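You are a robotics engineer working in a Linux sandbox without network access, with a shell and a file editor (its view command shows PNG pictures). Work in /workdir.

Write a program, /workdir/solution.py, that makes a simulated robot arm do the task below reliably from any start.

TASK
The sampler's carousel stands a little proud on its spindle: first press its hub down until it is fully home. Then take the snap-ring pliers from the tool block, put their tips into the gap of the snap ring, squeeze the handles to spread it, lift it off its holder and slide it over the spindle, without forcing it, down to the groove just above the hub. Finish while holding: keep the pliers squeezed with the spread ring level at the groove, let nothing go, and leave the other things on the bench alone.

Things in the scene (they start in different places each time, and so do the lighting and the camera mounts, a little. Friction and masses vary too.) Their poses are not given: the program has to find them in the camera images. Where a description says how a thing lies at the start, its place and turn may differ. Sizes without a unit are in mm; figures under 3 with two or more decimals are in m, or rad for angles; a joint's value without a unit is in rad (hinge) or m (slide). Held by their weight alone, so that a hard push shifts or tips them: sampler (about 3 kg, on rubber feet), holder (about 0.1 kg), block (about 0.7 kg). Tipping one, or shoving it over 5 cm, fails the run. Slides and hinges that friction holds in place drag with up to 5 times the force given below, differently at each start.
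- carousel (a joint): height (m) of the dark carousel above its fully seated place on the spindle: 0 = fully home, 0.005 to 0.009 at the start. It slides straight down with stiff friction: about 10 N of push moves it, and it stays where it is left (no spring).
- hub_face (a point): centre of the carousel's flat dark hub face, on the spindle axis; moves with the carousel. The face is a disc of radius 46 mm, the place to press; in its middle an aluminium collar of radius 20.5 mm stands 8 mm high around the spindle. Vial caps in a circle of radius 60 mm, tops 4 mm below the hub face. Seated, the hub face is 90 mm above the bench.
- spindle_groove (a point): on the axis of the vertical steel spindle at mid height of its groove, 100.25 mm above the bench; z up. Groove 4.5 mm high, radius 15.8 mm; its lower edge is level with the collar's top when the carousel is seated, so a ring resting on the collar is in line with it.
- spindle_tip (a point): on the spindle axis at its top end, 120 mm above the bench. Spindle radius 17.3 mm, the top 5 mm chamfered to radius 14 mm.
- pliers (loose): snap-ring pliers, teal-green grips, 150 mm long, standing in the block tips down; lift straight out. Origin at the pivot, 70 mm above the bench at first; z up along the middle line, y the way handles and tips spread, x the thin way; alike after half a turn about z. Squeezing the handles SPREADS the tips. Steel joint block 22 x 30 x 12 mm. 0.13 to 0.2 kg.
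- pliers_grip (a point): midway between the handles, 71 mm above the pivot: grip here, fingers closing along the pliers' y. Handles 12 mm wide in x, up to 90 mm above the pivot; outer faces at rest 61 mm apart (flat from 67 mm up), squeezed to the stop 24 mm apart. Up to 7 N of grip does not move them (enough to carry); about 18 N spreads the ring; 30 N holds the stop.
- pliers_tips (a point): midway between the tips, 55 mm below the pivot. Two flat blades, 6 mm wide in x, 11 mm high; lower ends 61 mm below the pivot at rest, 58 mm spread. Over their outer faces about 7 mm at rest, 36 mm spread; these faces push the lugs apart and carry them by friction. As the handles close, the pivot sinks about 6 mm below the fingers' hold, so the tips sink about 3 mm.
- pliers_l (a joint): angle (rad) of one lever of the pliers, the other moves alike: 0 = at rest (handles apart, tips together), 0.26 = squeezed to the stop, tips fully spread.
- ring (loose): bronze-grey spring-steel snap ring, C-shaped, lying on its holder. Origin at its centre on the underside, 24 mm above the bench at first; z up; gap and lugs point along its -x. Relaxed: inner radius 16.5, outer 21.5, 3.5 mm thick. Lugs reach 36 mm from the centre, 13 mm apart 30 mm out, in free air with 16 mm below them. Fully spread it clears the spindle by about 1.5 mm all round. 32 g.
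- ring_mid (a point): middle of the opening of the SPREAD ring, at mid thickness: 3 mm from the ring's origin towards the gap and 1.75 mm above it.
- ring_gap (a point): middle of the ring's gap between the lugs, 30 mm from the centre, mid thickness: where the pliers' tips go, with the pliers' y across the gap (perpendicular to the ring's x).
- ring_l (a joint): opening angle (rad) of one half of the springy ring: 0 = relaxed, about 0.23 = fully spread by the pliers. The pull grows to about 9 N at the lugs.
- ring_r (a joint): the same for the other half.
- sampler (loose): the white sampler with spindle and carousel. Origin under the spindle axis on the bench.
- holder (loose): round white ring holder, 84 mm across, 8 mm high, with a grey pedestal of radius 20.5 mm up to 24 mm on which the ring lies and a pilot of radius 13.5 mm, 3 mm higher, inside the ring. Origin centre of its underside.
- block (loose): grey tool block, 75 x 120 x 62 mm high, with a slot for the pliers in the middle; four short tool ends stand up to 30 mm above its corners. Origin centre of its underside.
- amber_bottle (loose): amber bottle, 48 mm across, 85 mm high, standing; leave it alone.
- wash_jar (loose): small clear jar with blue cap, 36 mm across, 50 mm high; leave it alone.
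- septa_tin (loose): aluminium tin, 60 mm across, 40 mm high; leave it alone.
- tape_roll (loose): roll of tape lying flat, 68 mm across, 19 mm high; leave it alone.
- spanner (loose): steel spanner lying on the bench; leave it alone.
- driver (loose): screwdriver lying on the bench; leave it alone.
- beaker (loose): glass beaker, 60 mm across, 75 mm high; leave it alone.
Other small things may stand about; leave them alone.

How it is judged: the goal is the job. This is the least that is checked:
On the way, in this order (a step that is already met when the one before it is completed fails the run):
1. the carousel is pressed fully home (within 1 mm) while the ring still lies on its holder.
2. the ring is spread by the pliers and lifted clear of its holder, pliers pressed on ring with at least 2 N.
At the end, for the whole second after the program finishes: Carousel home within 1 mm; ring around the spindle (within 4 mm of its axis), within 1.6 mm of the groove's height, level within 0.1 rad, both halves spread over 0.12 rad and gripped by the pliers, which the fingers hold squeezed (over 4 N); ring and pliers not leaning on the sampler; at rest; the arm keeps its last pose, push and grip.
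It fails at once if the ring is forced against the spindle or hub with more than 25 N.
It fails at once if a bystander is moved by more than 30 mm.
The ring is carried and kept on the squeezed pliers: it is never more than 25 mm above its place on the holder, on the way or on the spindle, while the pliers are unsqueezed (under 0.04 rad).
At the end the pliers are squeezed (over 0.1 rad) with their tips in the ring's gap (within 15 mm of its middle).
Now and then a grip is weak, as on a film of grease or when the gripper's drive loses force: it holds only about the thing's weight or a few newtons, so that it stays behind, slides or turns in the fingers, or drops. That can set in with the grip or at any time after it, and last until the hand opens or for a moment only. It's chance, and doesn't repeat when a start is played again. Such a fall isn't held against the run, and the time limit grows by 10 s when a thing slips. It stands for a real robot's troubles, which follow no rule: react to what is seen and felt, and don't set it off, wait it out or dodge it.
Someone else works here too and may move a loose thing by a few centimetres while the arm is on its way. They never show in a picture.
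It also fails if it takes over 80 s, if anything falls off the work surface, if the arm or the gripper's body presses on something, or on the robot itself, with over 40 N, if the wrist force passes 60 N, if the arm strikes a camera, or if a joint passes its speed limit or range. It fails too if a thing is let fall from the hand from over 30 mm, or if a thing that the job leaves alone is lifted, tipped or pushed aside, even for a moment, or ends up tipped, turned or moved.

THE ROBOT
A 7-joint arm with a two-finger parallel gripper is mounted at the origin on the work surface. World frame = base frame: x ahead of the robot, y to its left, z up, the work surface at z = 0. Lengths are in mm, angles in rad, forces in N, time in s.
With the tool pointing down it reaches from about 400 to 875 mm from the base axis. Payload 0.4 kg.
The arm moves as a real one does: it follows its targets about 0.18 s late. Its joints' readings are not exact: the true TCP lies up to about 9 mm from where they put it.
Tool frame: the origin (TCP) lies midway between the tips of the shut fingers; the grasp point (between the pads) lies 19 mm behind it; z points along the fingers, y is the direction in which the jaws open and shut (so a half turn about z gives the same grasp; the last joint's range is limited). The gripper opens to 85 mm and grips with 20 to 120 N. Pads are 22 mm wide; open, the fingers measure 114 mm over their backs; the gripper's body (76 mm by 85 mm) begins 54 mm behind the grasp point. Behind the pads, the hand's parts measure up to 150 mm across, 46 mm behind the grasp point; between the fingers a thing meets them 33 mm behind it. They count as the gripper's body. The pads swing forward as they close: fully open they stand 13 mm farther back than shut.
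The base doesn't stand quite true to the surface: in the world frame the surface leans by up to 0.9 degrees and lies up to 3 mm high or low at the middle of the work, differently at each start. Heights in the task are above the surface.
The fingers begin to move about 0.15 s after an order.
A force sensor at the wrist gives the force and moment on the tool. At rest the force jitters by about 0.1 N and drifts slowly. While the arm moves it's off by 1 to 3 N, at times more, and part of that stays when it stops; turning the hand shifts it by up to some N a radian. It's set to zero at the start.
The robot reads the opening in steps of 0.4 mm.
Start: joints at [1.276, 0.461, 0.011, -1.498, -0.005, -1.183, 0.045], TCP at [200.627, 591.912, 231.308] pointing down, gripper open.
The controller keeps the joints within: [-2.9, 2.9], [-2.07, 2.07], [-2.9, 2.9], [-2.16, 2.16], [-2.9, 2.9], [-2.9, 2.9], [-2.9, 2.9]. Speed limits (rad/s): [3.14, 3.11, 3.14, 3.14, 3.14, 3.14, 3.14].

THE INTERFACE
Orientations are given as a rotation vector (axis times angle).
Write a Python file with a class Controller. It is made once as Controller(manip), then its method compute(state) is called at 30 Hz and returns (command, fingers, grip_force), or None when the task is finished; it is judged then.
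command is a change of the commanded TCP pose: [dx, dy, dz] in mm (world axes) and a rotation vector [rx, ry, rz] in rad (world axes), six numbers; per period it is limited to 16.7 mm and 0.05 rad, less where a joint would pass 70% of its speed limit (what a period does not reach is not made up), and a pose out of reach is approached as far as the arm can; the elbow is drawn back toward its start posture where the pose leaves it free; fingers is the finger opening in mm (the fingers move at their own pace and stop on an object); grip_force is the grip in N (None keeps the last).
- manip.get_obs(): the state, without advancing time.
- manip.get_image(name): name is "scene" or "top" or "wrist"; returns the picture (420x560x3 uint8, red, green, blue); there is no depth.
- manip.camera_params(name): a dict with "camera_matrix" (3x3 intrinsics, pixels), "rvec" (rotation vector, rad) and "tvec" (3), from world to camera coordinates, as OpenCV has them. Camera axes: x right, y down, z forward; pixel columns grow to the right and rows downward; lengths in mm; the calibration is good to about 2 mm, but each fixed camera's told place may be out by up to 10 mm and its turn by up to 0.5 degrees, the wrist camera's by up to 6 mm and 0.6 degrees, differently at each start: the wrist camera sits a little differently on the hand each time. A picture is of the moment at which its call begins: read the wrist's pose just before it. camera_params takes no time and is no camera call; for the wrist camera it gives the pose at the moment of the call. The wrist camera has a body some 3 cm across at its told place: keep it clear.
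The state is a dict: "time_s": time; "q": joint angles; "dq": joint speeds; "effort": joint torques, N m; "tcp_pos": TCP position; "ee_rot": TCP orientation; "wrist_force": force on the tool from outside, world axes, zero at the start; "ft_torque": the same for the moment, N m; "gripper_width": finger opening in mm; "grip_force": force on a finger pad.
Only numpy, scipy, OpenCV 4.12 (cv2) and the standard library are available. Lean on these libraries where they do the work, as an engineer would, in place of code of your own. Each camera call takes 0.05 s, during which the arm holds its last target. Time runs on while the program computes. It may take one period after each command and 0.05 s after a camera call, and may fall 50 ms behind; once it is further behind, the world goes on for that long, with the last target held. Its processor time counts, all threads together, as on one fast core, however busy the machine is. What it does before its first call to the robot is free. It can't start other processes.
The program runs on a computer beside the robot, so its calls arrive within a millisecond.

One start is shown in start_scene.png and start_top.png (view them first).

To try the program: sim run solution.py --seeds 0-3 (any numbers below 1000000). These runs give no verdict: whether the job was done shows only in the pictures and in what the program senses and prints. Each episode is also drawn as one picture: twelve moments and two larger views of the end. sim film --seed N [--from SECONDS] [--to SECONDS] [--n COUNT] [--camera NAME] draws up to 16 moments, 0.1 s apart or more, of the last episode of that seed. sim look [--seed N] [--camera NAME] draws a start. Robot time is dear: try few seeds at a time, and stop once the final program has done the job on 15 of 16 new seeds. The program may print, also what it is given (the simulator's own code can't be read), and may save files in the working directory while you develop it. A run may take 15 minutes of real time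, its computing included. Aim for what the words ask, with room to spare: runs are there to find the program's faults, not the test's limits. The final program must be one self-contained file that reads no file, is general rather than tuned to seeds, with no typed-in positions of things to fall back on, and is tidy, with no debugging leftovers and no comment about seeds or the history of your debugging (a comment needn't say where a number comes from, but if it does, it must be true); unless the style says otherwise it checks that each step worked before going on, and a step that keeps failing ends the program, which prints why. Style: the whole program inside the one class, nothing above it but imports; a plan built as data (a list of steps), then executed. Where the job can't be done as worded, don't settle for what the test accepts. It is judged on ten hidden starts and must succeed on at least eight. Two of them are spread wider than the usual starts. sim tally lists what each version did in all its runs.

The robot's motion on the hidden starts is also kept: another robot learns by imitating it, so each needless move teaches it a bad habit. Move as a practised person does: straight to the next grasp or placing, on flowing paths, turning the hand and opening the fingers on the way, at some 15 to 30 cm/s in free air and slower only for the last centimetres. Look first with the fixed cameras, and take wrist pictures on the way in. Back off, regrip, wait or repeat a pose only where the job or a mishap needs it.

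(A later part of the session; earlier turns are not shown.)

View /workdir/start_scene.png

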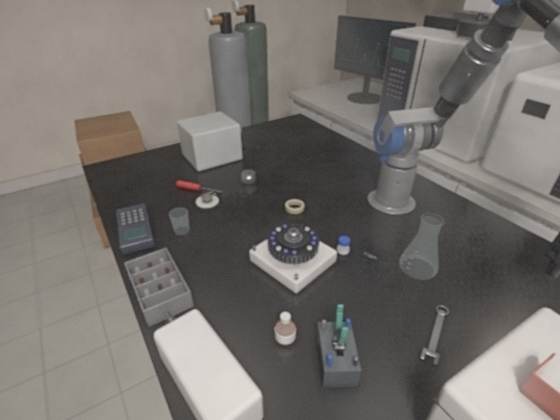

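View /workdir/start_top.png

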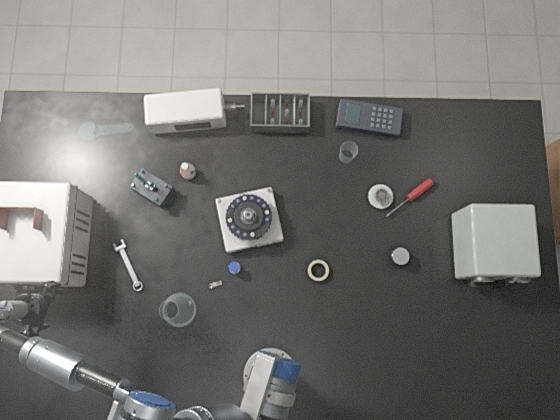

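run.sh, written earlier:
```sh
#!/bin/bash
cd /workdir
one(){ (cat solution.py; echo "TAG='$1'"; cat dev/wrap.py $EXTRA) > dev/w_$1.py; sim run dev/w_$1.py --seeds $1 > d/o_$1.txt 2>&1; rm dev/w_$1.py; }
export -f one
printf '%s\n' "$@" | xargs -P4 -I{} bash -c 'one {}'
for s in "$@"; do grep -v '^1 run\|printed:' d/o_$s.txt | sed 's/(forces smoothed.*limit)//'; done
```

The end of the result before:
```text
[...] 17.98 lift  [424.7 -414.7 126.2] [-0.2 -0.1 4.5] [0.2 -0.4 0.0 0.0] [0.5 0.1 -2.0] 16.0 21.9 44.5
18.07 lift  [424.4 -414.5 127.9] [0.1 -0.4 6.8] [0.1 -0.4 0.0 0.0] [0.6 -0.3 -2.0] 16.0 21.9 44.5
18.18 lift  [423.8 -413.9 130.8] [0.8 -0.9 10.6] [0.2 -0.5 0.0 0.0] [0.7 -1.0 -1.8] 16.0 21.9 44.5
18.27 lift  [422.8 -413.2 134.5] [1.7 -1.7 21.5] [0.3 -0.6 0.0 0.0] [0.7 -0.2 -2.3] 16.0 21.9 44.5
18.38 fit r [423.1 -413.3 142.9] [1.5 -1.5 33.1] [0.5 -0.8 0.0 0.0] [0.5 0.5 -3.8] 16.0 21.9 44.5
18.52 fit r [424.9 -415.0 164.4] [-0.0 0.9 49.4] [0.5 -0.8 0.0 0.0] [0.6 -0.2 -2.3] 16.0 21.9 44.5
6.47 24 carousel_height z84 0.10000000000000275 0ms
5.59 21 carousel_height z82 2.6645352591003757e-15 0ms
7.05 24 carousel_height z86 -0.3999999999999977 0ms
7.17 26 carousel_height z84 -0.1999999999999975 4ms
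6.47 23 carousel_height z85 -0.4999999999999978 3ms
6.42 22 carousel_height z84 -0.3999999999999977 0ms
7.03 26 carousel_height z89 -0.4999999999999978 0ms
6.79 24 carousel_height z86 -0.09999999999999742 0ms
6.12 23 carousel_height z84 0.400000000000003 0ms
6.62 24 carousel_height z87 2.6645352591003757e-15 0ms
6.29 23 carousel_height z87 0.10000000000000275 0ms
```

```bash
cd /workdir; python3 -W ignore - <<'E'
from dev.u import *
np.set_printoptions(formatter={'float':lambda x:'%5.1f'%x},linewidth=250)
for s in range(10,18):
    L=[l[1] for l in load(s)['log'] if l[0]=='lift ring']
    print(s,L[0]['dq']*1e3,'q3 %.2f'%L[0]['q'][2],np.array([l['tcp_pos'][2]-L[0]['tcp_pos'][2] for l in L[:24:3]]),np.array([l['effort'][1]-L[0]['effort'][1] for l in L[:24:3]]))
for s,t in((11,23.49),(12,24.43),(15,22.775),(17,24.34)):
    L=[l[1] for l in load(s)['log'] if l[1]['time_s']>t-.3][::4]
    print(s,L[0]['dq']*1e3)
    print(' z ',np.array([l['tcp_pos'][2]-L[2]['tcp_pos'][2] for l in L]))
    for j in(1,3): print(' q',np.array([l['q'][j]-L[2]['q'][j] for l in L])*1e3);print(' e',np.array([l['effort'][j]-L[2]['effort'][j] for l in L]))
E
```

```text
10 [ 19.9  12.8 -26.2  -1.6  14.3  16.3  -9.5] q3 0.06 [  0.0  -0.7  -0.7  -0.7  -0.3   0.9   2.0   2.6] [  0.0 -13.6 -22.3 -26.0 -25.4 -24.4 -24.3 -24.6]
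11 [-53.9  -0.6  75.9 -22.4 -49.7  23.9  36.0] q3 -0.22 [  0.0  -1.7  -0.6   1.6   2.8   3.4   3.8   4.2] [  0.0 -20.8 -20.6 -17.2 -17.4 -17.7 -17.8 -17.8]
12 [ 27.0  15.5 -37.3  -0.7  20.7  15.3 -15.7] q3 0.11 [  0.0  -0.9  -0.9  -0.9  -0.2   0.6   1.6   2.4] [  0.0 -12.4 -20.2 -23.2 -25.3 -27.0 -24.7 -24.7]
13 [ 56.4  22.4 -65.1   1.0  22.2  18.7 -21.5] q3 0.07 [  0.0  -0.9  -0.9   0.1   1.5   2.4   3.0   3.6] [  0.0 -16.0 -25.5 -24.6 -23.5 -23.9 -23.4 -22.5]
14 [ -7.0  13.5   6.0  -6.9  10.2  20.8  -9.1] q3 -0.43 [  0.0  -0.8  -0.3   0.9   1.7   2.1   2.7   3.4] [  0.0 -20.8 -26.0 -23.0 -23.1 -23.6 -23.7 -23.7]
15 [-30.4   0.1  39.7 -13.0 -23.8  19.6  19.6] q3 -0.15 [  0.0  -0.9  -0.8   0.5   1.9   2.8   3.4   3.8] [  0.0 -18.0 -27.5 -25.0 -24.1 -24.2 -24.2 -24.2]
16 [ 20.3  14.5 -27.3  -1.3  12.7  16.9  -7.7] q3 0.02 [  0.0  -0.7  -0.7  -0.4   0.4   1.4   2.2   2.8] [  0.0 -15.2 -24.9 -25.5 -24.1 -23.9 -24.2 -24.3]
17 [-53.9 -13.0  74.6 -20.6 -49.5  23.0  40.3] q3 -0.23 [  0.0  -0.1   3.2   5.3   5.2   4.9   4.8   4.9] [  0.0  -6.0   2.3   3.1   1.1   0.6   0.7   0.8]
11 [ 32.9   9.5 -36.4   2.4   4.7   5.3  -3.7]
 z  [  0.6   0.3   0.0  -0.2   0.0   0.3   0.5   1.2   1.6   1.9   2.1   2.3   2.5   2.7   2.3   1.5   1.4   1.6   1.7   1.4   1.4   1.5   1.6   1.7]
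 q [ -2.2  -1.1   0.0   0.7   0.7   0.7   0.7  -0.3  -0.9  -0.9  -0.9  -0.9  -0.9  -0.9   0.3   2.8   3.4   3.4   3.5   4.6   4.8   4.8   4.8   4.9]
 e [ -0.2  -0.1   0.0  -8.6 -16.7 -21.5 -25.5 -23.6 -22.8 -20.3 -17.0 -12.4  -6.7   0.1   0.4  -1.3  -0.7   0.3   0.8  -0.9  -0.9  -0.5   0.5   0.7]
 q [ -0.6  -0.3   0.0   0.2   0.6   1.2   1.7   2.3   3.0   3.5   4.0   4.4   4.9   5.3   5.8   6.1   6.5   6.9   7.3   7.6   7.9   8.2   8.5   8.7]
 e [  0.1   0.1   0.0  -0.0   0.1   0.2   0.2   0.2   0.2   0.3   0.3   0.2   0.3   0.3   0.2   0.3   0.2   0.2   0.2   0.3   0.2   0.2   0.2   0.2]
12 [ -5.9   0.2   8.4  -3.7  -3.0   6.4   3.8]
 z  [  0.6   0.3   0.0  -0.5  -0.6  -0.7  -0.7   0.6   1.4   1.3   1.3   1.3   1.7   1.8   1.7]
 q [  0.0   0.0   0.0   0.4   0.4   0.4   0.1  -2.3  -3.7  -3.8  -3.8  -3.8  -4.7  -4.8  -4.8]
 e [ -1.3  -0.7   0.0  -7.8 -16.1 -23.3 -28.3 -26.3 -26.3 -27.0 -28.0 -28.3 -26.6 -26.2 -25.9]
 q [  1.2   0.6   0.0  -0.5  -0.8  -1.1  -1.3  -1.7  -1.9  -2.0  -2.1  -2.2  -2.3  -2.4  -2.6]
 e [  0.1   0.0   0.0  -0.1  -0.2  -0.2  -0.1   0.1   0.2   0.3   0.3   0.3   0.2   0.3   0.3]
15 [ 12.8   5.8 -15.1   0.1   4.6   5.8  -3.1]
 z  [  0.6   0.3   0.0  -0.2  -0.2  -0.2   0.1   1.0   1.2   1.3   1.3   1.3   1.4   1.9   2.1   2.3   2.4   2.5   2.6   2.0   1.4   1.5   1.5   1.6]
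 q [ -1.4  -0.7   0.0   0.4   0.4   0.4  -0.2  -2.2  -2.6  -2.6  -2.6  -2.6  -2.6  -2.6  -2.6  -2.6  -2.6  -2.6  -2.6  -1.1   0.2   0.3   0.3   0.3]
 e [ -0.1  -0.0   0.0  -8.2 -16.7 -23.1 -24.8 -23.3 -23.3 -22.9 -22.3 -21.5 -20.5 -18.9 -15.7 -12.1  -7.9  -3.3   1.7  -0.4  -1.0  -1.0  -0.7  -0.3]
 q [ -0.0  -0.0   0.0  -0.2  -0.3  -0.3  -0.3  -0.3  -0.3  -0.3  -0.3  -0.3  -0.2   1.1   1.7   2.1   2.4   2.6   2.8   2.9   3.0   3.2   3.4   3.5]
 e [  0.3   0.2   0.0   0.2   0.5   0.8   1.4   2.1   2.8   3.8   4.8   5.9   6.6   6.3   6.4   6.3   6.4   6.3   6.4   6.4   6.4   6.4   6.4   6.3]
17 [ 11.2   4.8 -16.4  -0.4   7.3   5.6  -5.2]
 z  [  0.7   0.3   0.0  -0.2  -0.2  -0.1  -0.1  -0.1   0.2   1.0   1.2   1.8   2.1   2.3   2.5   2.6   2.7   2.8   2.8   1.9   1.3   1.3   1.6   1.6   1.7]
 q [ -1.2  -0.6   0.0   0.4   0.4   0.4   0.4   0.4   0.1  -1.2  -1.4  -1.4  -1.4  -1.4  -1.4  -1.4  -1.4  -1.4  -1.3   0.4   1.4   1.4   1.4   1.4   1.4]
 e [ -0.3  -0.1   0.0  -5.9 -11.9 -16.1 -20.4 -24.5 -25.6 -24.4 -24.3 -23.2 -21.0 -18.3 -15.0 -11.3  -7.0  -2.4   1.2  -0.9  -1.2  -1.5  -1.4  -0.9  -0.4]
 q [ -0.0  -0.0   0.0   0.0   0.0   0.0   0.0   0.0   0.0  -0.0   0.1   1.5   2.2   2.7   3.0   3.3   3.5   3.7   3.9   4.1   4.1   4.1   4.7   4.8   4.8]
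 e [ -0.1  -0.0   0.0   0.2   0.6   1.2   2.0   2.9   3.9   5.1   5.9   5.6   5.6   5.7   5.7   5.6   5.7   5.7   5.6   5.7   5.9   5.9   5.6   5.6   5.7]
```

```bash
cd /workdir; python3 - <<'E'
from dev.ed import Ed
e=Ed()
e.f('_ease_up','''
    def _ease_up(self, rise):
        """Come to rest `rise` higher. While a joint's torque still winds up, the height has yet to shift."""
        height = self._hand_pose()[2] + rise
        self.target[2] -= self.LAG * self.velocity[2]
        self.velocity[:] = 0
        errors, torques = deque(maxlen=12), deque(maxlen=12)
        start = self._now()
        for _ in self._within(9, "the hand did not come to rest"):
            errors.append(height - self._hand_pose()[2])
            torques.append(np.take(self.state["effort"], [1, 3]))
            steady = np.all(np.ptp(torques, axis=0) < [1.6, 0.6]) or self._now() - start > 5
            if steady and np.abs(errors).max() < 0.35:
                break
            rise += 0.7 * self.dt * np.clip(errors[-1], -0.4, 0.4)
            self._set_shrug(rise + 0.6 * errors[-1])
            yield
''')
e.r("    PERIOD = 1 / 30\n","    PERIOD, LAG = 1 / 30, 0.18\n")
e.r("self._set_shrug(3.5 * np.exp","self._set_shrug(kick * np.exp")
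e.r('''        lead, rises = 1.5''','''        kick = 3.5 if self.state["dq"][1] > -0.004 else 0.0  # the shoulder has to reverse
        lead, rises = 1.5''')
e.w()
E
cat > dev/x1.py <<'E'
_W=Controller
class Controller(_W):
    def __init__(s,m):
        super().__init__(m); s.plan=s.plan[:3]+[('x',s.x)]
    def x(s):
        g=np.r_[s.sampler.pose[:3]+[-31,0,4+5]-s.held_tips,0]
        yield from s._approach(lambda:g+[0,0,5,0],s.sampler,s._see_sampler,cruise=280,hover=40,slack=3,creep=25,leave=215)
        for w in(58.5,52,45,38,30,16):
            s.opening=w;d=s._tip_reach(max(w,24))-s._tip_reach(58.5)
            for i in range(25): s._steer(g+[0,0,d+5,0]); yield
            z=s._steady_force()
            while s._push(z)<1.5: s._steer(g+[0,0,d-6,0],climb=5); yield
            print(w,s.state['gripper_width'],'model %.2f'%d,'touch %.2f'%(s._hand_pose()[2]-g[2]))
            for i in range(18): s._steer(g+[0,0,d+6,0]); yield
        print(s.held_pliers,s.sampler.axis)
E
cat > dev/x2.py <<'E'
_W=Controller
class Controller(_W):
    def __init__(s,m):
        super().__init__(m); s.plan+=[('x',s.x)]
    def x(s):
        s._step='x';Z=[];F=[]
        for i in range(40): Z.append(s._hand_pose()[2]); yield
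        print('after',np.round(np.array(Z[::5])-Z[0],2));z0=Z[0];Z=[]
        g=s.target-[0,0,6,0];f0=s._steady_force()[2]
        while s._hand_pose()[2]>z0-3: s._steer(g,climb=1.5);Z.append(s._hand_pose()[2]-z0);F.append(s.forces[-1][2]-f0); yield
        Z=np.array(Z);F=np.array(F);print('F at 0,-.4..',[round(float(F[abs(Z+a)<.2].mean()),2) if (abs(Z+a)<.2).any() else None for a in np.arange(0,3,.4)])
E
(EXTRA=dev/x1.py dev/run.sh 20 > d/x1.txt &  EXTRA=dev/x2.py dev/run.sh 21 22 23; wait; cat d/x1.txt) | grep -v drawn; python3 -W ignore -m dev.touch 21 22 23;  python3 -m dev.end 21 22 23
```

```text
seed 21: ran (32.47 s, 0.08 s of it while the program computed)
  peaks : {'wrist_N': 26.32, 'joint_speed': 0.3}
    DBG touch 24.2667 208.00207757617716 -0.9400729536525887
    after [ 0.    0.11  0.2   0.22 -0.13 -0.06  0.02  0.09]
    F at 0,-.4.. [-0.05, 0.09, 0.09, 0.18, 0.43, 0.65, 1.17, 1.25]
    Done: holding the spread ring at the groove.
seed 22: ran (30.29 s, 0.07 s of it while the program computed)
  peaks : {'wrist_N': 27.79, 'joint_speed': 0.27}
    DBG touch 22.6583 203.63442699482624 -0.24738434096190076
    after [ 0.    0.09  0.1   0.12  0.28 -0.11 -0.19 -0.17]
    F at 0,-.4.. [0.04, -0.11, -0.04, 0.13, 0.75, 0.7, 1.01, 1.16]
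    Done: holding the spread ring at the groove.
seed 23: ran (29.6 s, 0.08 s of it while the program computed)
  peaks : {'wrist_N': 27.24, 'joint_speed': 0.44}; upsets: ['sampler was moved 27 mm at 2.5 s']
    DBG touch 23.3667 205.744668166137 -1.8978526766192658
    after [ 0.   -0.02 -0.21 -0.26 -0.19  0.29  0.29  0.28]
    F at 0,-.4.. [0.01, 0.11, 0.19, 0.51, 1.0, 1.14, 1.33, 1.69]
    Done: holding the spread ring at the groove.
seed 20: ran (32.86 s, 0.07 s of it while the program computed)
  peaks : {'wrist_N': 26.15, 'joint_speed': 0.21}; upsets: ['sampler was moved 26 mm at 2.4 s']
    58.5 58.653 model 0.00 touch 0.37
    52 52.269 model 2.35 touch 2.68
    45 45.087 model 4.34 touch 4.73
    38 38.303999999999995 model 5.78 touch 6.26
    30 30.324 model 6.78 touch 7.37
    16 21.546 model 7.07 touch 7.95
    [-9.29377279e-01 -1.28029621e-01 -4.73762983e+01  2.19713776e-02
     -1.17614936e-03  2.04488903e-02] [0.01156246 0.00968944 0.99988621]
    Done: holding the spread ring at the groove.
21 sync [ 0.83 -0.35  0.29  0.24  0.15  0.31] F(2..-2) [-0.01  0.11  0.02 -0.05  0.28  0.60  0.86   nan   nan] min -1.24 end 0.93 F -0.13
22 sync [ 0.97 -0.35  0.22  0.25  0.22  0.37] F(2..-2) [ 0.03  0.01 -0.01  0.27  0.62  0.78   nan   nan   nan] min -0.30 end 1.56 F 0.03
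23 sync [ 0.32  0.08  0.23  0.25  0.24  0.36] F(2..-2) [-0.04 -0.09 -0.09 -0.11 -0.14 -0.19 -0.06  0.16  0.53] min -2.45 end -0.41 F -0.25
21 [ 6.9 11.9 17.1 19.3 27.4] gap err 0.5 sq [ 0.6  0.5] sp err 0.8 ease [ 1.5  0.1] [ 0.0  0.8  1.3  1.7  2.0  2.3  2.5  2.7  2.9  3.1  3.3  3.4  3.4  2.4  2.3  2.4  2.3  2.0  2.2]
22 [ 6.5 10.8 15.2 17.4 25.2] gap err 0.3 sq [ 0.8  0.4] sp err 0.7 ease [ 1.0  0.2] [ 0.0  0.1  0.1  0.1  1.2  1.6  1.7  2.3  2.6  2.8  3.0  3.1  3.1  2.0  1.7]
23 [ 7.1 11.4 15.6 18.0 24.4] gap err 0.7 sq [ 1.9  1.4] sp err 0.5 ease [ 0.2  0.1] [ 0.0  1.2  2.1  2.1]
```

```bash
cd /workdir; cat > dev/stat.py <<'E'
from dev.u import *
import sys,glob
from multiprocessing import Pool
np.set_printoptions(formatter={'float':lambda x:'%.2f'%x},linewidth=250)
def two(sc,r=25):
    i,j=np.unravel_index(sc.argmax(),sc.shape);a=sc.max();sc=sc.copy();sc[max(i-r,0):i+r,max(j-r,0):j+r]=0;return a,sc.max()
def marg(c,top):
    g=c._workspace(86,3);a=two((c._match_round(top,top.green,g,[18,70,82],[.5,0,1])+c._match_round(top,top.blue-top.green,g,[52,68,82],[0,1,0]))/2)
    return np.r_[a,two(c._match_round(top,top.green,c._workspace(16,2),[22,42,52],[.65,1,0]))]
def one(s):
    D=load(s);c,view=ctl(D);top=view(0);g=c._workspace(130,3)
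    t=[cv2.dilate(c._sample(v,c._teal(v),g),np.ones((19,19))) for v in(top,view(1))]
    E=[(o,S) for _,i,n,o,_,S in D['ev'] if n=='_see_held_pliers'];H=np.array([o for o,S in E]);z0=E[0][1]['pliers'].pose[2]-min(l[1]['tcp_pos'][2] for l in D['log'] if l[0]=='take pliers' and l[1]['gripper_width']>55)
    Z=[];miss=''
    for _,i,n,o,_,S in D['ev']:
        if n=='_see_held_ring':
            v=c._in_hand(view(i));x=S['held_ring'].copy();miss+='.' if c._fit_band(v,c._bronze(v),x,[0,1,3,6],.5) is not None else 'X';x[6]=.25;x[2]+=1.75
            p=c._fit_band(v,v.red/8,x,[0,1,2,3],.85)
            if p is not None: Z.append(p[2]-x[2])
    P=[l[1] for l in D['log'] if l[0]=='press hub'];f=np.array([p['wrist_force'][2] for p in P])
    return '%s %s %s %s held dz %s res %.1f tilt %s ring dz %s %s drag %.0f'%(s,marg(c,top),np.array(two(np.minimum(*t))),np.array(two(t[0])),np.percentile(H[:,2]-z0,[0,50,100]),H[:,7].max(),abs(H[:,4:6]).max(0),np.percentile(Z,[10,50,90]),miss,np.median(f[f>5]))
if __name__=='__main__':
    cv2.setNumThreads(0)
    print('\n'.join(Pool(4).map(one,sys.argv[1:])))
    D=load(2);c,view=ctl(D);M=[]
    for f in glob.glob('d/looks/*'):
        a=list(D['shot'][0]);a[4]=cv2.imread(f)[...,::-1];D['shot'][0]=a;M.append(marg(c,view(0)))
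    print(np.min(M,0),np.max(M,0))
E
python3 -W ignore -m dev.stat 1 2 3 5 6 7 8 10 11 12 13 14 15 16 17 21 22 23
```

```text
1 [0.60 0.29 0.83 0.66] [0.14 0.11] [0.14 0.11] held dz [-0.43 1.49 3.09] res 0.9 tilt [0.01 0.05] ring dz [-1.31 -0.46 0.79] ................... drag 10
2 [0.62 0.27 0.84 0.68] [0.16 0.09] [0.16 0.09] held dz [-0.03 0.52 1.50] res 0.6 tilt [0.02 0.05] ring dz [-1.10 -0.30 1.24] ............X....X. drag 10
3 [0.57 0.31 0.84 0.65] [0.15 0.07] [0.15 0.09] held dz [0.01 0.97 1.92] res 0.8 tilt [0.03 0.04] ring dz [-1.64 0.40 1.16] ..........XX......X. drag 10
5 [0.57 0.30 0.87 0.61] [0.14 0.02] [0.14 0.10] held dz [0.57 0.90 1.07] res 0.5 tilt [0.00 0.03] ring dz [-2.88 -2.05 -1.47] ......X....X...XX.X... drag 10
6 [0.60 0.28 0.86 0.61] [0.15 0.04] [0.15 0.09] held dz [0.75 1.36 2.05] res 0.6 tilt [0.01 0.07] ring dz [-2.31 -1.02 -0.04] ..........X..X....... drag 10
7 [0.58 0.28 0.82 0.66] [0.13 0.09] [0.15 0.08] held dz [0.22 0.54 1.44] res 0.5 tilt [0.02 0.04] ring dz [-0.46 0.79 1.20] ................. drag 10
8 [0.58 0.28 0.88 0.62] [0.13 0.05] [0.13 0.09] held dz [0.02 0.67 0.95] res 0.6 tilt [0.01 0.05] ring dz [-2.92 -2.21 -0.93] .......X............. drag 10
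10 [0.56 0.31 0.84 0.65] [0.12 0.09] [0.12 0.09] held dz [0.88 1.30 2.91] res 0.5 tilt [0.01 0.05] ring dz [-3.29 -2.12 -0.87] ..........X...X. drag 10
11 [0.60 0.29 0.86 0.61] [0.15 0.02] [0.15 0.09] held dz [1.41 2.15 2.92] res 0.6 tilt [0.03 0.04] ring dz [-3.19 -1.70 -0.70] .............X...... drag 10
12 [0.56 0.25 0.81 0.65] [0.13 0.09] [0.13 0.10] held dz [0.03 0.50 0.82] res 0.4 tilt [0.01 0.02] ring dz [-2.18 -1.70 -1.38] ..........X....... drag 10
13 [0.59 0.26 0.84 0.62] [0.11 0.10] [0.11 0.10] held dz [-0.73 -0.09 1.29] res 0.6 tilt [0.01 0.04] ring dz [-1.32 -0.77 0.16] ................. drag 10
14 [0.58 0.27 0.88 0.62] [0.13 0.09] [0.13 0.10] held dz [-1.18 -0.07 0.41] res 0.8 tilt [0.01 0.03] ring dz [-1.04 -0.13 0.70] ..........XX..... drag 10
15 [0.59 0.24 0.85 0.62] [0.11 0.02] [0.11 0.09] held dz [-0.39 0.71 2.11] res 0.8 tilt [0.01 0.05] ring dz [-1.02 -0.08 1.10] ................. drag 10
16 [0.61 0.25 0.84 0.63] [0.15 0.10] [0.15 0.10] held dz [-1.56 -1.18 -0.89] res 0.5 tilt [0.01 0.03] ring dz [-0.93 0.15 0.60] ................. drag 10
17 [0.59 0.27 0.89 0.66] [0.12 0.02] [0.12 0.08] held dz [0.76 1.17 1.66] res 0.5 tilt [0.00 0.03] ring dz [-3.05 -1.10 -0.45] ....................... drag 10
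21 [0.62 0.27 0.86 0.72] [0.12 0.05] [0.12 0.07] held dz [0.13 0.64 1.51] res 0.6 tilt [0.02 0.06] ring dz [-2.84 -1.47 -0.98] ...............X. drag 10
22 [0.60 0.32 0.86 0.64] [0.13 0.09] [0.13 0.10] held dz [0.26 1.71 2.36] res 0.6 tilt [0.01 0.04] ring dz [-4.29 -1.67 -0.78] ................... drag 10
23 [0.57 0.28 0.85 0.64] [0.13 0.09] [0.13 0.10] held dz [0.93 1.65 2.40] res 0.8 tilt [0.01 0.05] ring dz [1.31 1.31 1.31] ................ drag 10
[0.53 0.22 0.75 0.62] [0.63 0.30 0.88 0.76]
```

```bash
cd /workdir; cat > dev/st2.py <<'E'
from dev.stat import *
from scipy import ndimage
def hold(c,top):
    g=c._workspace(12,2);m=c._match_round(top,top.green,g,[22,42,52],[.65,1,0])
    b=c._match_round(top,top.green,g,[22,36],[0,1]);z=c._match_round(top,c._bronze(top)*10,g,[12,25,38],[0,1,.3]);r=c._match_round(top,top.green,g,[42,50],[1,0])
    return np.r_[two(m),two((m+z)/2),two((2*m+z+r)/4),two((m+z+r+b)/4)]
def feat(c,v):
    a=(v.green-np.maximum(v.red,v.blue))/(v.green+60);b=(v.green-.5*v.red-.5*v.blue)/(v.green+60);k=np.ones((9,9))
    return a,b,cv2.morphologyEx(b,cv2.MORPH_TOPHAT,k)
def one(s):
    D=load(s);c,view=ctl(D);top=view(0);sc=view(1);g=c._workspace(130,3);o=[]
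    for a,b in zip(feat(c,top),feat(c,sc)):
        t=[cv2.dilate(c._sample(v,f,g),np.ones((15,15))) for v,f in((top,a),(sc,b))];o+=[*two(t[0]),*two((np.minimum(*t)+t[0])/2)]
    return np.r_[hold(c,top),np.array(o)*10]
if __name__=='__main__':
    cv2.setNumThreads(0);M=np.array(Pool(4).map(one,sys.argv[1:]));print(M.min(0)[::2],M.max(0)[1::2],(M[:,1::2]/M[:,::2]).max(0),sep='\n')
    D=load(2);c,view=ctl(D);M=[]
    for f in glob.glob('d/looks/*'):
        a=list(D['shot'][0]);a[4]=cv2.imread(f)[...,::-1];D['shot'][0]=a;M.append(hold(c,view(0)))
    M=np.array(M);print(M.min(0)[::2],M.max(0)[1::2],(M[:,1::2]/M[:,::2]).max(0),sep='\n')
E
python3 -W ignore -m dev.st2 0 1 2 3 4 5 6 7 8 10 11 12 13 14 15 16 17 20 21 22 23
```

```text
[0.81 0.62 0.69 0.64 0.12 0.12 0.69 0.69 0.62 0.62]
[0.74 0.62 0.61 0.63 0.24 0.24 0.70 0.70 0.64 0.63]
[0.86 0.95 0.88 0.98 0.99 0.78 0.89 0.89 0.98 0.98]
[0.76 0.63 0.66 0.64]
[0.77 0.63 0.62 0.64]
[0.90 1.00 0.86 1.00]
```

```bash
cd /workdir; python3 -W ignore - <<'E'
from dev.u import *
def pk(sc,n,r=25):
    sc=sc.copy();o=[]
    for k in range(n):
        i,j=np.unravel_index(sc.argmax(),sc.shape);o.append((i,j,sc[i,j]));sc[max(i-r,0):i+r,max(j-r,0):j+r]=0
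    return o
rows=[]
for s in(2,13,21,16,10,1):
    D=load(s);c,view=ctl(D);V=[view(0),view(1)];g=c._workspace(12,2);m=c._match_round(V[0],V[0].green,g,[22,42,52],[.65,1,0]);m2=cv2.dilate(c._match_round(V[1],V[1].green,c._workspace(6,2),[22,42,52],[.65,1,0]),np.ones((31,31)))
    g2=c._workspace(130,3);t=cv2.blur(np.minimum(*[cv2.dilate(c._sample(v,c._teal(v),g2),np.ones((19,19))) for v in V]),(9,9));r=[]
    for P,x in [(g[i,j],(v,m2[i,j])) for i,j,v in pk(m,3)]+[(g2[i,j],(v,v)) for i,j,v in pk(t,2)]:
        for k in(0,1):
            u=c._project(V[k],P);im=cv2.resize(cv2.getRectSubPix(D['shot'][k][4][...,::-1].copy(),(48,48),tuple(u)),(192,192),interpolation=cv2.INTER_CUBIC);cv2.putText(im,'%.2f %d %d'%(x[k],P[0],P[1]),(2,16),0,.55,(0,255,255),1);r.append(im)
    rows.append(np.hstack(r))
cv2.imwrite('d/m.png',np.vstack(rows))
E
```

View /workdir/d/m.png

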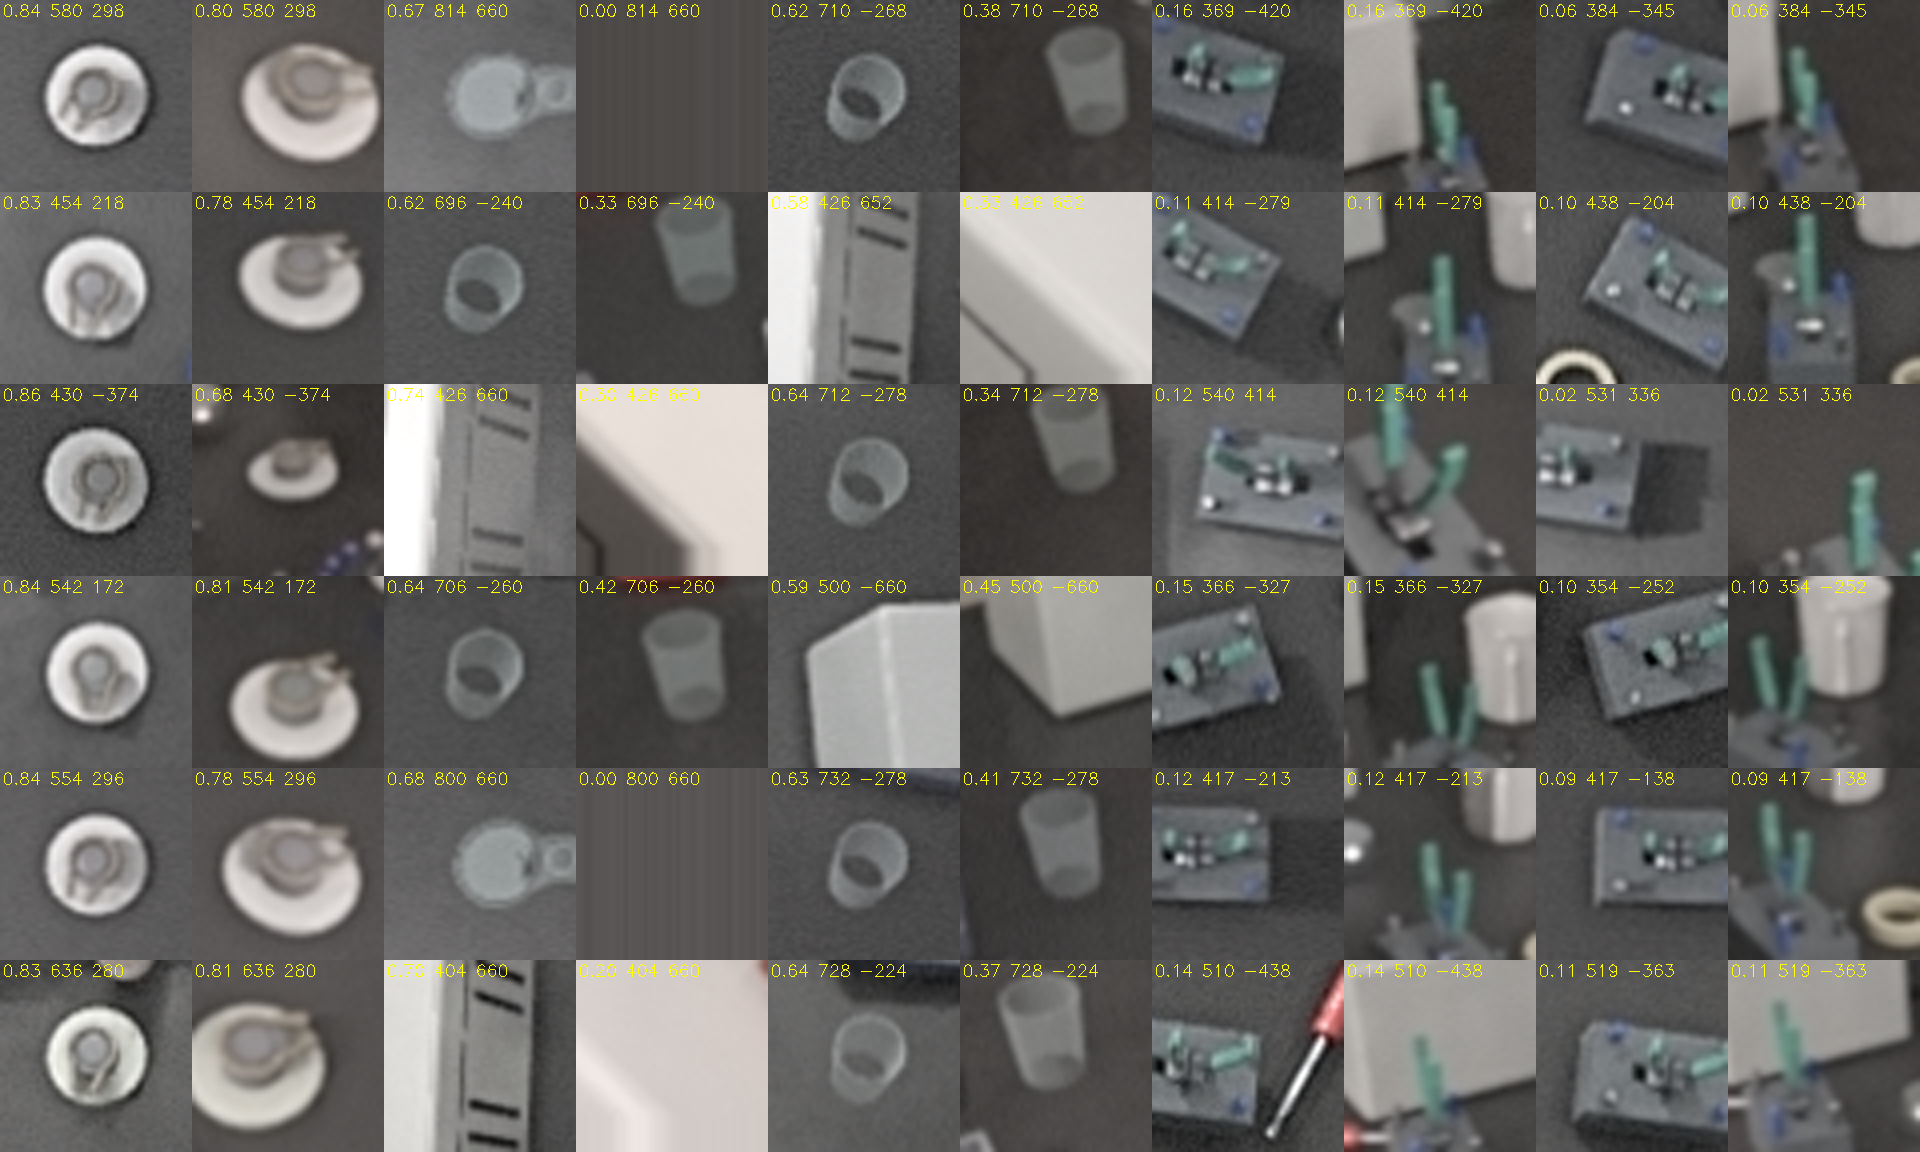

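```bash
cd /workdir; cp solution.py dev/v1.py; python3 - <<'E'
import re
from dev.ed import Ed
e=Ed()
# --- fixed cameras
e.r("self._spot_ring(top)","self._spot_ring(top, scene)")
e.f('_spot_ring','''
    def _spot_ring(self, top, scene):
        """A white disc with a darker middle; the scene camera, whose place may be off, votes too."""
        grid = self._workspace(12, 2)
        above, aside = (self._match_round(view, view.green, grid, *self.HOLDER_BANDS) for view in (top, scene))
        best = self._peak(above + 0.4 * cv2.dilate(aside, np.ones((35, 35))))
        if above[best] < 0.6:
            raise self.Fault("no ring holder in the top picture")
        return self._thing(self._search_ring(top, np.r_[grid[best][:2], self.RING_Z], 6, 1.3))
''')
e.r("self._match_round(view, view.green, grid, [22, 42, 52], [0.65, 1, 0])","self._match_round(view, view.green, grid, *self.HOLDER_BANDS)")
e.r("30.0, 0.255\n","30.0, 0.25\n    HOLDER_TOP, HOLDER_RADIUS, HOLDER_BANDS = 8.0, 42.0, ([22, 42, 52], [0.65, 1, 0])\n")
e.r('''        variance = cv2.filter2D(patch ** 2, -1, inside) - cv2.filter2D(patch, -1, inside) ** 2
        return cv2.filter2D(patch, -1, pattern) / np.sqrt(np.maximum(variance, 4.0))''','''        match, mean, square = (cv2.filter2D(image, -1, kernel, borderType=cv2.BORDER_REPLICATE)
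                               for image, kernel in ((patch, pattern), (patch, inside), (patch ** 2, inside)))
        return match / np.sqrt(np.maximum(square - mean ** 2, 4.0))''')
e.r('''        score = np.minimum(*[cv2.dilate(patch, np.ones((19, 19))) for patch in teal])
        if score.max() < 0.06:
            raise self.Fault("no standing pliers in the fixed cameras' pictures")
        centre = grid[self._peak(cv2.blur(score, (9, 9)))] - [0, 0, 60]
        return self._thing(self._search_pliers([top, scene], centre, 42))''','''        above, aside = (cv2.dilate(patch, np.ones((19, 19))) for patch in teal)
        best = self._peak(cv2.blur(np.minimum(above, aside) + 0.5 * above, (19, 19)))
        if above[best] < 0.06:
            raise self.Fault("no pliers in the top picture")
        views = [top, scene] if aside[best] > 0.06 else [top]
        return self._thing(self._search_pliers(views, grid[best] - [0, 0, 60], 51))''')
e.f('_search_ring','''
    def _search_ring(self, view, centre, reach, turn_reach, spread=0.0):
        """The (x, y, z, yaw) near `centre` that lays most of the ring's line on bronze."""
        yaws = np.arange(-turn_reach, turn_reach + 0.01, 0.09)
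        line = self._ring_line(spread)[0]
        lines = np.concatenate([line @ self._turn(yaw).T for yaw in yaws])
        places = self._grid(centre, reach, reach, 1.5).reshape(-1, 1, 3)
        bronze = self._sample(view, self._bronze(view), places + lines).reshape(len(places), len(yaws), -1)
        place, turn = self._peak(np.minimum(bronze, np.percentile(bronze, 90)).mean(2))
        return np.r_[places[place, 0], yaws[turn]]
''')
# --- command and executor
e.r('rot = shrug * Rotation.from_euler("z", pose[3]) * self.TOOL_DOWN','rot = shrug * Rotation.from_euler("ZY", [pose[3], self.tilt]) * self.TOOL_DOWN')
e.r("        self.shrug = np.zeros(3)\n","        self.shrug = np.zeros(3)  # extra turn of the whole arm about the shoulder\n        self.tilt = 0.0  # extra pitch of the tool that keeps turned pliers upright\n")
e.r('''hand_rot = (Rotation.from_rotvec(state["ee_rot"]) * self.TOOL_DOWN).as_matrix()''','''tool_rot = Rotation.from_rotvec(state["ee_rot"])
        hand_rot = (tool_rot * self.TOOL_DOWN * Rotation.from_euler("y", -self.tilt)).as_matrix()''')
e.r("self.forces = deque(maxlen=16)","self.forces = deque(maxlen=45)")
e.r('''        self.misses = 0
''','''        self.held_seen = 0.0  # when the thing in the hand was last seen
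        self.ring_reach = None  # the ring's x in the hand frame while it is level
''')
e.r('''                index = names.index(fault.resume or name)
''','''                self.target[2] += np.cross(self.shrug, self.target[:3])[2]
                self.shrug = np.zeros(3)
                index = names.index(fault.resume or name)
                yield
''')
e.r("if proud > 1.0:","if proud > 1.3:")
e.r('''            self._steer(np.r_[goal()[:2], height - 20, goal()[3]], climb=0)''','''            self._steer(goal(), climb=0)''')
e.f('_steady_force','''
    def _steady_force(self):
        return np.median(np.array(self.forces)[-12:], axis=0)
''')
e.f('_push','''
    def _push(self, zero):
        """Upward force on the tool that has lasted three periods."""
        return np.array(self.forces)[-3:, 2].min() - zero[2]
''')
e.f('_take_pliers','''
    def _take_pliers(self):
        """Grip the handles just enough to carry them, and draw the pliers out of the block."""
        def goal():
            return self.pliers.pose + [0, 0, self.GRIP - self.PAD_MIDDLE - self._pad_setback(self.CARRY), 0]

        def look(view):
            self._calibrate_mount(view)
            self._see_pliers(view)

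        if self.held_pliers is not None and self._holding():
            yield from self._stand_pliers()
        self.held_pliers, self.tilt = None, 0.0
        self.opening, self.force = self.OPEN, self.FIRM
        yield from self._approach(goal, self.pliers, look, cruise=205, hover=45, slack=4, creep=40, leave=125)
        grasp = goal()
        self.opening = 66.0
        for _ in self._within(2, "the hand did not reach the handles"):
            if abs(self._hand_pose()[2] - grasp[2]) < 3:
                break
            self._steer(grasp)
            yield
        self._see_pliers(self._view("wrist"))
        for _ in self._within(2, "the fingers did not meet the handles"):
            if self.state["gripper_width"] < self.CARRY + 2 and self._holding():
                break
            self.opening = max(self.CARRY, self.opening - 30 * self.dt)
            self._steer(grasp)
            yield
        self.opening = self.CARRY
        hand = self._hand_pose()
        self.held_pliers = np.r_[(self.pliers.pose[:3] - hand[:3]) @ self._turn(hand[3]), 0, 0, 0]
        self.grip_depth, self.held_seen = self.held_pliers[2], self._now()
        self.pliers_fits.clear()
        self.tip_fixes.clear()
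        for rise, speed in ((15, 50), (85, 150)):
            for _ in self._rise(hand[2] + rise, speed):
                self._glance(self._watch_pliers)
                yield

    def _stand_pliers(self):
        """Stand slipped pliers back in their slot, to grip them afresh."""
        def goal():
            yaw = self.pliers.pose[3]
            return np.r_[self.pliers.pose[:3] + [0, 0, self.BLADE_MID] - self._turn(yaw) @ self._tips(), yaw]

        self.opening = self.CARRY
        slot = self._thing(self.pliers.pose)
        slot.seen = np.inf
        inside = np.linalg.norm((self._hand_pose() - goal())[:3]) < 60
        zero = self._steady_force()
        for _ in self._approach(goal, slot, self._see_held_pliers, cruise=280, hover=0 if inside else 70,
                                slack=3, creep=50, leave=200):
            if not self._holding() or self._push(zero) > 7:
                break
            yield
        self.target[2], self.velocity[2] = max(self.target[2], self._hand_pose()[2] - 10), 0.0
''')
e.r("        self.held_pliers = self.held_tips = self.held_ring = None  # in the hand frame\n","        self.held_pliers = self.held_ring = None  # poses in the hand frame\n        self.grip_depth = None  # the pivot's z in the hand frame as gripped\n")
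e.r("(self.held_tips + [self.GAP, 0, 0])","(self._tips() + [self.GAP, 0, 0])")
e.r('''            self._see_held_pliers(view)
            self._see_ring(view)
            self._see_tips(view)

        zero = None
''','''            self._watch_pliers(view)
            self._see_ring(view)
            self._see_tips(view)

        self.opening, self.tilt, self.held_seen = self.CARRY, 0.0, self._now()
        zero = None
''')
e.r("self._push(zero) > 3.5:","self._push(zero) > 2.5:")
e.f('_lift_ring','''
    def _lift_ring(self):
        """Squeeze as the hand rises, so that the sinking tips keep their height; then lift the ring."""
        view = self._view("wrist")
        self._see_ring(view)
        centre = (self.ring.pose[:3] - view.hand_pos) @ view.hand_rot
        if np.any(np.abs(centre - [self.GAP, 0, 0] - self._tips()) > [4, 3, 3.5]):
            raise self.Fault("the tips are not in the gap", resume="enter gap")
        widths = np.linspace(self.CARRY, 30, 30)
        sinks = self._tip_reach(widths) - self._tip_reach(self.CARRY)
        start = view.hand_pos[2]
        kick = 3.5 if self.state["dq"][1] > -0.004 else 0.0  # only if the shoulder has to reverse
        lead, rises = 1.5, deque([0.0] * 4, maxlen=4)
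        self.velocity[:] = 0
        for _ in self._within(4, "the handles did not close", resume="take pliers"):
            if self._squeezed() and self.state["grip_force"] > 30:
                break
            rises.append(self._hand_pose()[2] - start)
            if rises[-1] > 0.8 or self._now() > view.time + 0.8:
                lead += 4.5 * self.dt * (rises[-1] < sinks[-1] + 1)
            self.target[2] = start + lead
            self._set_shrug(kick * np.exp(min(view.time + 0.1 - self._now(), 0) / 0.3))
            coming = rises[-1] + 1.3 * (rises[-1] - rises[0])  # by the time the fingers respond
            wanted = np.interp(coming, sinks, widths, right=self.SQUEEZED)
            self.opening = float(np.clip(wanted, self.opening - 60 * self.dt, self.opening))
            yield
        self.opening, self.shrug = self.SQUEEZED, np.zeros(3)
        self.held_ring = np.r_[centre - [0, 0, sinks[-1]], 0, 0, 0, self.SPREAD]
        self.ring_reach, self.held_seen = centre[0], self._now()
        self.ring_fits.clear()
        yield from self._rise(self.target[2] + 10, 40)
        yield from self._rise(self.target[2] + 8)
        if not (self._see_held_ring(self._view("wrist")) or self._see_held_ring(self._view("wrist"))):
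            raise self.Fault("the spread ring is not on the tips", resume="enter gap")
''')
e.f('_fit_ring','''
    def _fit_ring(self):
        """Slide the ring down the spindle until it just touches the collar, then ease it up into the groove."""
        def seat():
            middle = self._place(self.held_ring, np.array([-3.0, 0, -self.RING_HALF]))
            above = np.clip(self._hand_pose()[2] + middle[2] - self.sampler.pose[2], self.COLLAR, self.SPINDLE_TIP)
            axis = self.sampler.pose[:3] + np.r_[self.sampler.axis[:2] * above, self.COLLAR]
            return np.r_[axis - self._turn(yaw) @ middle, yaw]

        def look(view):
            self._watch_ring(view)
            self._see_sampler(view)

        yaw = self.target[3]
        zero = None
        for _ in self._approach(lambda: seat() + [0, 0, 4, 0], self.sampler, look, cruise=275, hover=26,
                                slack=1.3, creep=16, leave=205):
            if np.abs(self._hand_pose() - seat()).max() < 25:
                zero = self._steady_force() if zero is None else zero
                if self._push(zero) > 2.5:
                    yield from self._rise(seat()[2] + 28, 30)
                    raise self.Fault("the ring caught on the spindle")
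            yield
        goal = seat()
        for _ in self._within(6, "the ring did not meet the collar"):
            left = self._hand_pose()[2] - goal[2]
            lift = np.array(self.forces)[:, 2]
            unloaded = np.median(lift[:-15])
            if left < 3 and lift[-5:].mean() - unloaded > 0.7:
                break
            self._steer(goal - [0, 0, 7, 0], climb=np.clip(2.5 * (left - 2), 2.5, 16))
            yield
        yield from self._ease_up(1.7)
        look(self._view("wrist"))
        if np.hypot(*(self._hand_pose() - seat())[:2]) > 3.5:
            raise self.Fault("the ring is off the spindle's axis")
        if self._steady_force()[2] - unloaded > 1.2:
            raise self.Fault("the ring still leans on the collar")

    def _watch_pliers(self, view):
        """Check that the pliers are still in the fingers as they were gripped."""
        self._see_held_pliers(view)
        if not self._holding() or self._now() - self.held_seen > 1.5:
            raise self.Fault("lost hold of the pliers", resume="take pliers")
        if self.held_pliers[2] < self.grip_depth - 4 or np.abs(self.held_pliers[4:]).max() > 0.14:
            raise self.Fault("the pliers slipped in the fingers", resume="take pliers")

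    def _watch_ring(self, view):
        """Check that the ring is still on the squeezed pliers, and keep it level if they turn in the fingers."""
        self._see_held_ring(view)
        if not self._holding():
            raise self.Fault("lost hold of the pliers", resume="take pliers")
        if self._now() - self.held_seen > 2.5:
            raise self.Fault("the spread ring is no longer on the tips", resume="enter gap")
        swing = (self.held_ring[0] - self.ring_reach) / (self.PAD_MIDDLE - self.held_ring[2])
        if abs(swing) > 0.035 and len(self.ring_fits) >= 3:
            turn = Rotation.from_euler("y", swing)
            self.tilt += swing
            self.held_ring[:3] = turn.apply(self.held_ring[:3])
            self.ring_reach = self.held_ring[0]
            self.ring_fits.clear()
''')
e.r('''    def _within(self, seconds, why):
        """Loop that raises Fault(why) unless''','''    def _within(self, seconds, why, resume=None):
        """Loop that raises a Fault unless''')
e.r("        raise self.Fault(why)\n","        raise self.Fault(why, resume)\n")
e.r('''    def _steady_force(self):''','''    def _holding(self):
        return self.state["grip_force"] > 0.3 or self.opening - self.state["gripper_width"] > 2

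    def _squeezed(self):
        return self.state["gripper_width"] < 26

    def _tips(self, corrected=True):
        """The point between the blades, in the hand frame."""
        point = self._place(self.held_pliers, np.array([0, 0, self.BLADE_MID]))
        return point + np.median(self.tip_fixes, axis=0) if corrected and self.tip_fixes else point

    def _steady_force(self):''')
e.r('''    def _holding(self):
''','''    def _holding(self):
        """Whether the pads press on something; while they are opening, the force says nothing."""
''')
e.f('_see_held_pliers','''
    def _see_held_pliers(self, view):
        """Update the pliers' pose in the hand. The narrow margin keeps out their mirror image in the pads."""
        if view.width < self.CARRY - 2:
            return
        view = self._in_hand(view)
        pose = self._fit_handles(view, self.held_pliers, self._lever_angle(view.width), np.zeros(6), (7, 60))
        if pose is not None:
            self.pliers_fits.append(pose)
            pose = np.median(self.pliers_fits, axis=0)
            # The depth as gripped is the more exact one, unless the pliers have slid down.
            pose[2] = self.grip_depth if pose[2] > self.grip_depth - 2.5 else pose[2] - 0.8
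            self.held_pliers, self.held_seen = pose, view.time
''')
e.r("self.held_tips + [3, 0, 0])","expected + [3, 0, 0])")
e.r("        expected = self._place(self.held_pliers, np.array([0, 0, self.BLADE_MID]))\n","")
e.r("        view_in_hand = self._in_hand(view)\n","        view_in_hand, expected = self._in_hand(view), self._tips(corrected=False)\n")
e.r("self.ring.pose[2] - 17.75","self.ring.pose[2] - self.RING_Z + self.HOLDER_TOP")
e.r("[:2]) > 42:","[:2]) > self.HOLDER_RADIUS:")
e.r("np.arange(37, 47, 0.1)","self.HOLDER_RADIUS + np.arange(-5, 5, 0.1)")
e.r("axis=1) - 42","axis=1) - self.HOLDER_RADIUS")
e.r("self.RING_Z - 8]","self.RING_Z - self.HOLDER_TOP]");e.r("base[2] - 8)","base[2] - self.HOLDER_TOP)")
e.f('_see_held_ring','''
    def _see_held_ring(self, view):
        """Update the spread ring's pose in the hand: colour finds it, its bright top face refines it."""
        view = self._in_hand(view)
        bronze = self._bronze(view)
        pose = self._fit_band(view, bronze, self.held_ring, [0, 1, 3], 0.5)
        if pose is None:
            start = np.r_[self._search_ring(view, self.held_ring[:3], 24, 0, self.SPREAD), 0, 0, self.SPREAD]
            pose = self._fit_band(view, bronze, start, [0, 1, 3], 0.75)
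        top = np.eye(7)[2] * self.RING_HALF
        sharp = self._fit_band(view, view.red / 8, (self.held_ring if pose is None else pose) + top, [0, 1, 2, 3], 0.8)
        if sharp is not None:
            self.ring_fits.append(sharp)
            fit = np.median(self.ring_fits, axis=0)
            # Size gives the depth only roughly: keep the known depth unless the ring has clearly sunk.
            depth = self.held_ring[2] + self.RING_HALF
            if len(self.ring_fits) >= 3 and fit[2] < depth - 5.5:
                depth = fit[2] + 1
            fit[:3] = view.eye + (fit[:3] - view.eye) * (depth - view.eye[2]) / (fit[2] - view.eye[2])
            self.held_ring = fit - top
        elif pose is None:
            return False
        elif not self.ring_fits:
            self.held_ring = pose
        self.held_seen = view.time
        return True
''')
e.r('''"""Fit the ring's line (pose and spread) to the bronze band, drawn towards `start` by `stiffness`."""''','''"""Fit the `free` entries of the ring's (pose, spread) to a bright band; None unless `share` of it agrees."""''')
e.r('''                line = self._project(view, self._place(x, self._ring_line(x[6])[0]))''','''                line = self._project(view, self._place(x, points))''')
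e.t=re.sub(r'^.*(self\.dbg|DBG|return np\.r_\[grid\[self\._peak).*\n','',e.t,flags=re.M).replace("        return fit\n","")
e.w()
E
python3 -W ignore - <<'E'
from dev.u import *
for s in (1,2,3,5,6,7,8,10,11,12,13,14,15,16,17,21,22,23):
    D=load(s);c,view=ctl(D);F=D['ev'][-1][5];a=c._spot_ring(view(0),view(1)).pose-F['ring'].pose;b=c._spot_pliers(view(0),view(1)).pose-F['pliers'].pose;m='';X=[]
    for t,i,n,o,_,S in D['ev']:
        if n=='_see_ring': v0=view(i);ce=(S['ring'].pose[:3]-v0.hand_pos)@v0.hand_rot
        if n=='_see_held_ring':
            if not m: c.held_ring=np.r_[ce-[0,0,6.8],0,0,0,.25];m='FP' if c._see_held_ring(v0) else '_'
            m+='.' if c._see_held_ring(view(i)) else 'X';X.append(c.held_ring[:3]-ce)
    print(s,a,b,m,np.min(X,0),np.max(X,0),(c.held_ring-F['held_ring'])[:2])
E
```

```text
1 [-3.89 12.68  9.07  0.08] [ 1.54 17.25  4.88 -0.09] _................... [ 0.04  2.56 -6.8 ] [ 1.04  3.06 -6.8 ] [-0.1  -0.05]
2 [17.43  2.68  4.61 -0.1 ] [ 8.33  9.61 10.32 -0.08] _................... [-1.57  1.85 -6.8 ] [-0.37  2.54 -6.8 ] [0.12 0.01]
3 [ 4.75 -9.97  8.16 -0.05] [ 7.22 -4.88  9.41 -0.22] _.................... [-1.57 -0.8  -6.8 ] [ 0.    0.26 -6.8 ] [0.05 0.01]
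5 [-1.41 -4.52  8.73  0.03] [ 1.59 -5.39  1.   -0.02] _...................... [-0.71  0.05 -6.8 ] [ 0.73  0.93 -6.8 ] [ 0.18 -0.01]
6 [  2.49 -13.68   3.61  -0.04] [ 4.82 -3.56  2.91  0.02] _..................... [-0.66  0.13 -6.8 ] [ 0.38  0.64 -6.8 ] [0.11 0.03]
7 [ 6.34 -2.2   0.96 -0.09] [-1.38  2.92  8.85 -0.07] _................. [-0.99  1.01 -6.8 ] [-0.07  2.54 -6.8 ] [-0.09  0.  ]
8 [  3.96 -11.88   5.24  -0.05] [10.37 -3.41  4.21  0.06] _..................... [-0.89  0.56 -6.8 ] [ 0.05  0.89 -6.8 ] [0.1  0.04]
10 [ 3.73  0.85  2.82 -0.05] [-0.51  0.43  2.44 -0.01] _................ [-0.75  1.57 -6.8 ] [ 0.26  1.85 -6.8 ] [0.26 0.04]
11 [-9.9  -6.89  9.24 -0.17] [-2.59 -3.56 10.85 -0.09] _.........X.......... [-1.28 -0.96 -6.8 ] [-0.04 -0.22 -6.8 ] [0.06 0.03]
12 [9.35 5.16 7.7  0.01] [-1.9  -5.6   2.24 -0.02] _.................. [-0.02  0.83 -6.8 ] [ 1.58  1.5  -6.8 ] [ 0.12 -0.  ]
13 [14.56  7.78  4.27 -0.09] [1.51 1.49 4.49 0.  ] _................. [-0.87 -0.13 -6.8 ] [ 0.21  0.67 -6.8 ] [0. 0.]
14 [ 1.47  3.7   5.51 -0.  ] [3.95 6.17 6.43 0.07] _................. [ 0.31  0.05 -6.8 ] [ 1.24  0.81 -6.8 ] [-0.06 -0.03]
15 [ 0.85  1.68 11.15  0.12] [3.03 4.33 2.9  0.02] _................. [-1.07  0.22 -6.8 ] [-0.17  1.43 -6.8 ] [-0.43  0.02]
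16 [ -0.6  -11.96   5.39  -0.01] [-0.34  3.74 -2.17  0.01] _................. [ 1.04  1.48 -6.8 ] [ 2.28  1.83 -6.8 ] [-0.04  0.01]
17 [-12.67   8.59  11.37  -0.04] [ 1.63  3.08  0.76 -0.02] _....................... [-2.77  1.   -6.8 ] [-2.    1.43 -6.8 ] [ 0.09 -0.02]
21 [11.53  1.26  1.16 -0.09] [7.62 2.17 6.05 0.02] _................. [-1.04 -0.89 -6.8 ] [-0.03 -0.38 -6.8 ] [ 0.24 -0.  ]
22 [-1.14 -9.44  5.81 -0.03] [0.97 2.15 6.97 0.08] _................... [-0.91  0.56 -6.8 ] [-0.12  1.06 -6.8 ] [ 0.08 -0.02]
23 [  7.84 -10.75   6.9   -0.12] [ -3.9  -10.39   0.71  -0.12] _................ [-1.54  0.61 -6.8 ] [ 0.42  1.23 -6.8 ] [-0.13  0.01]
```

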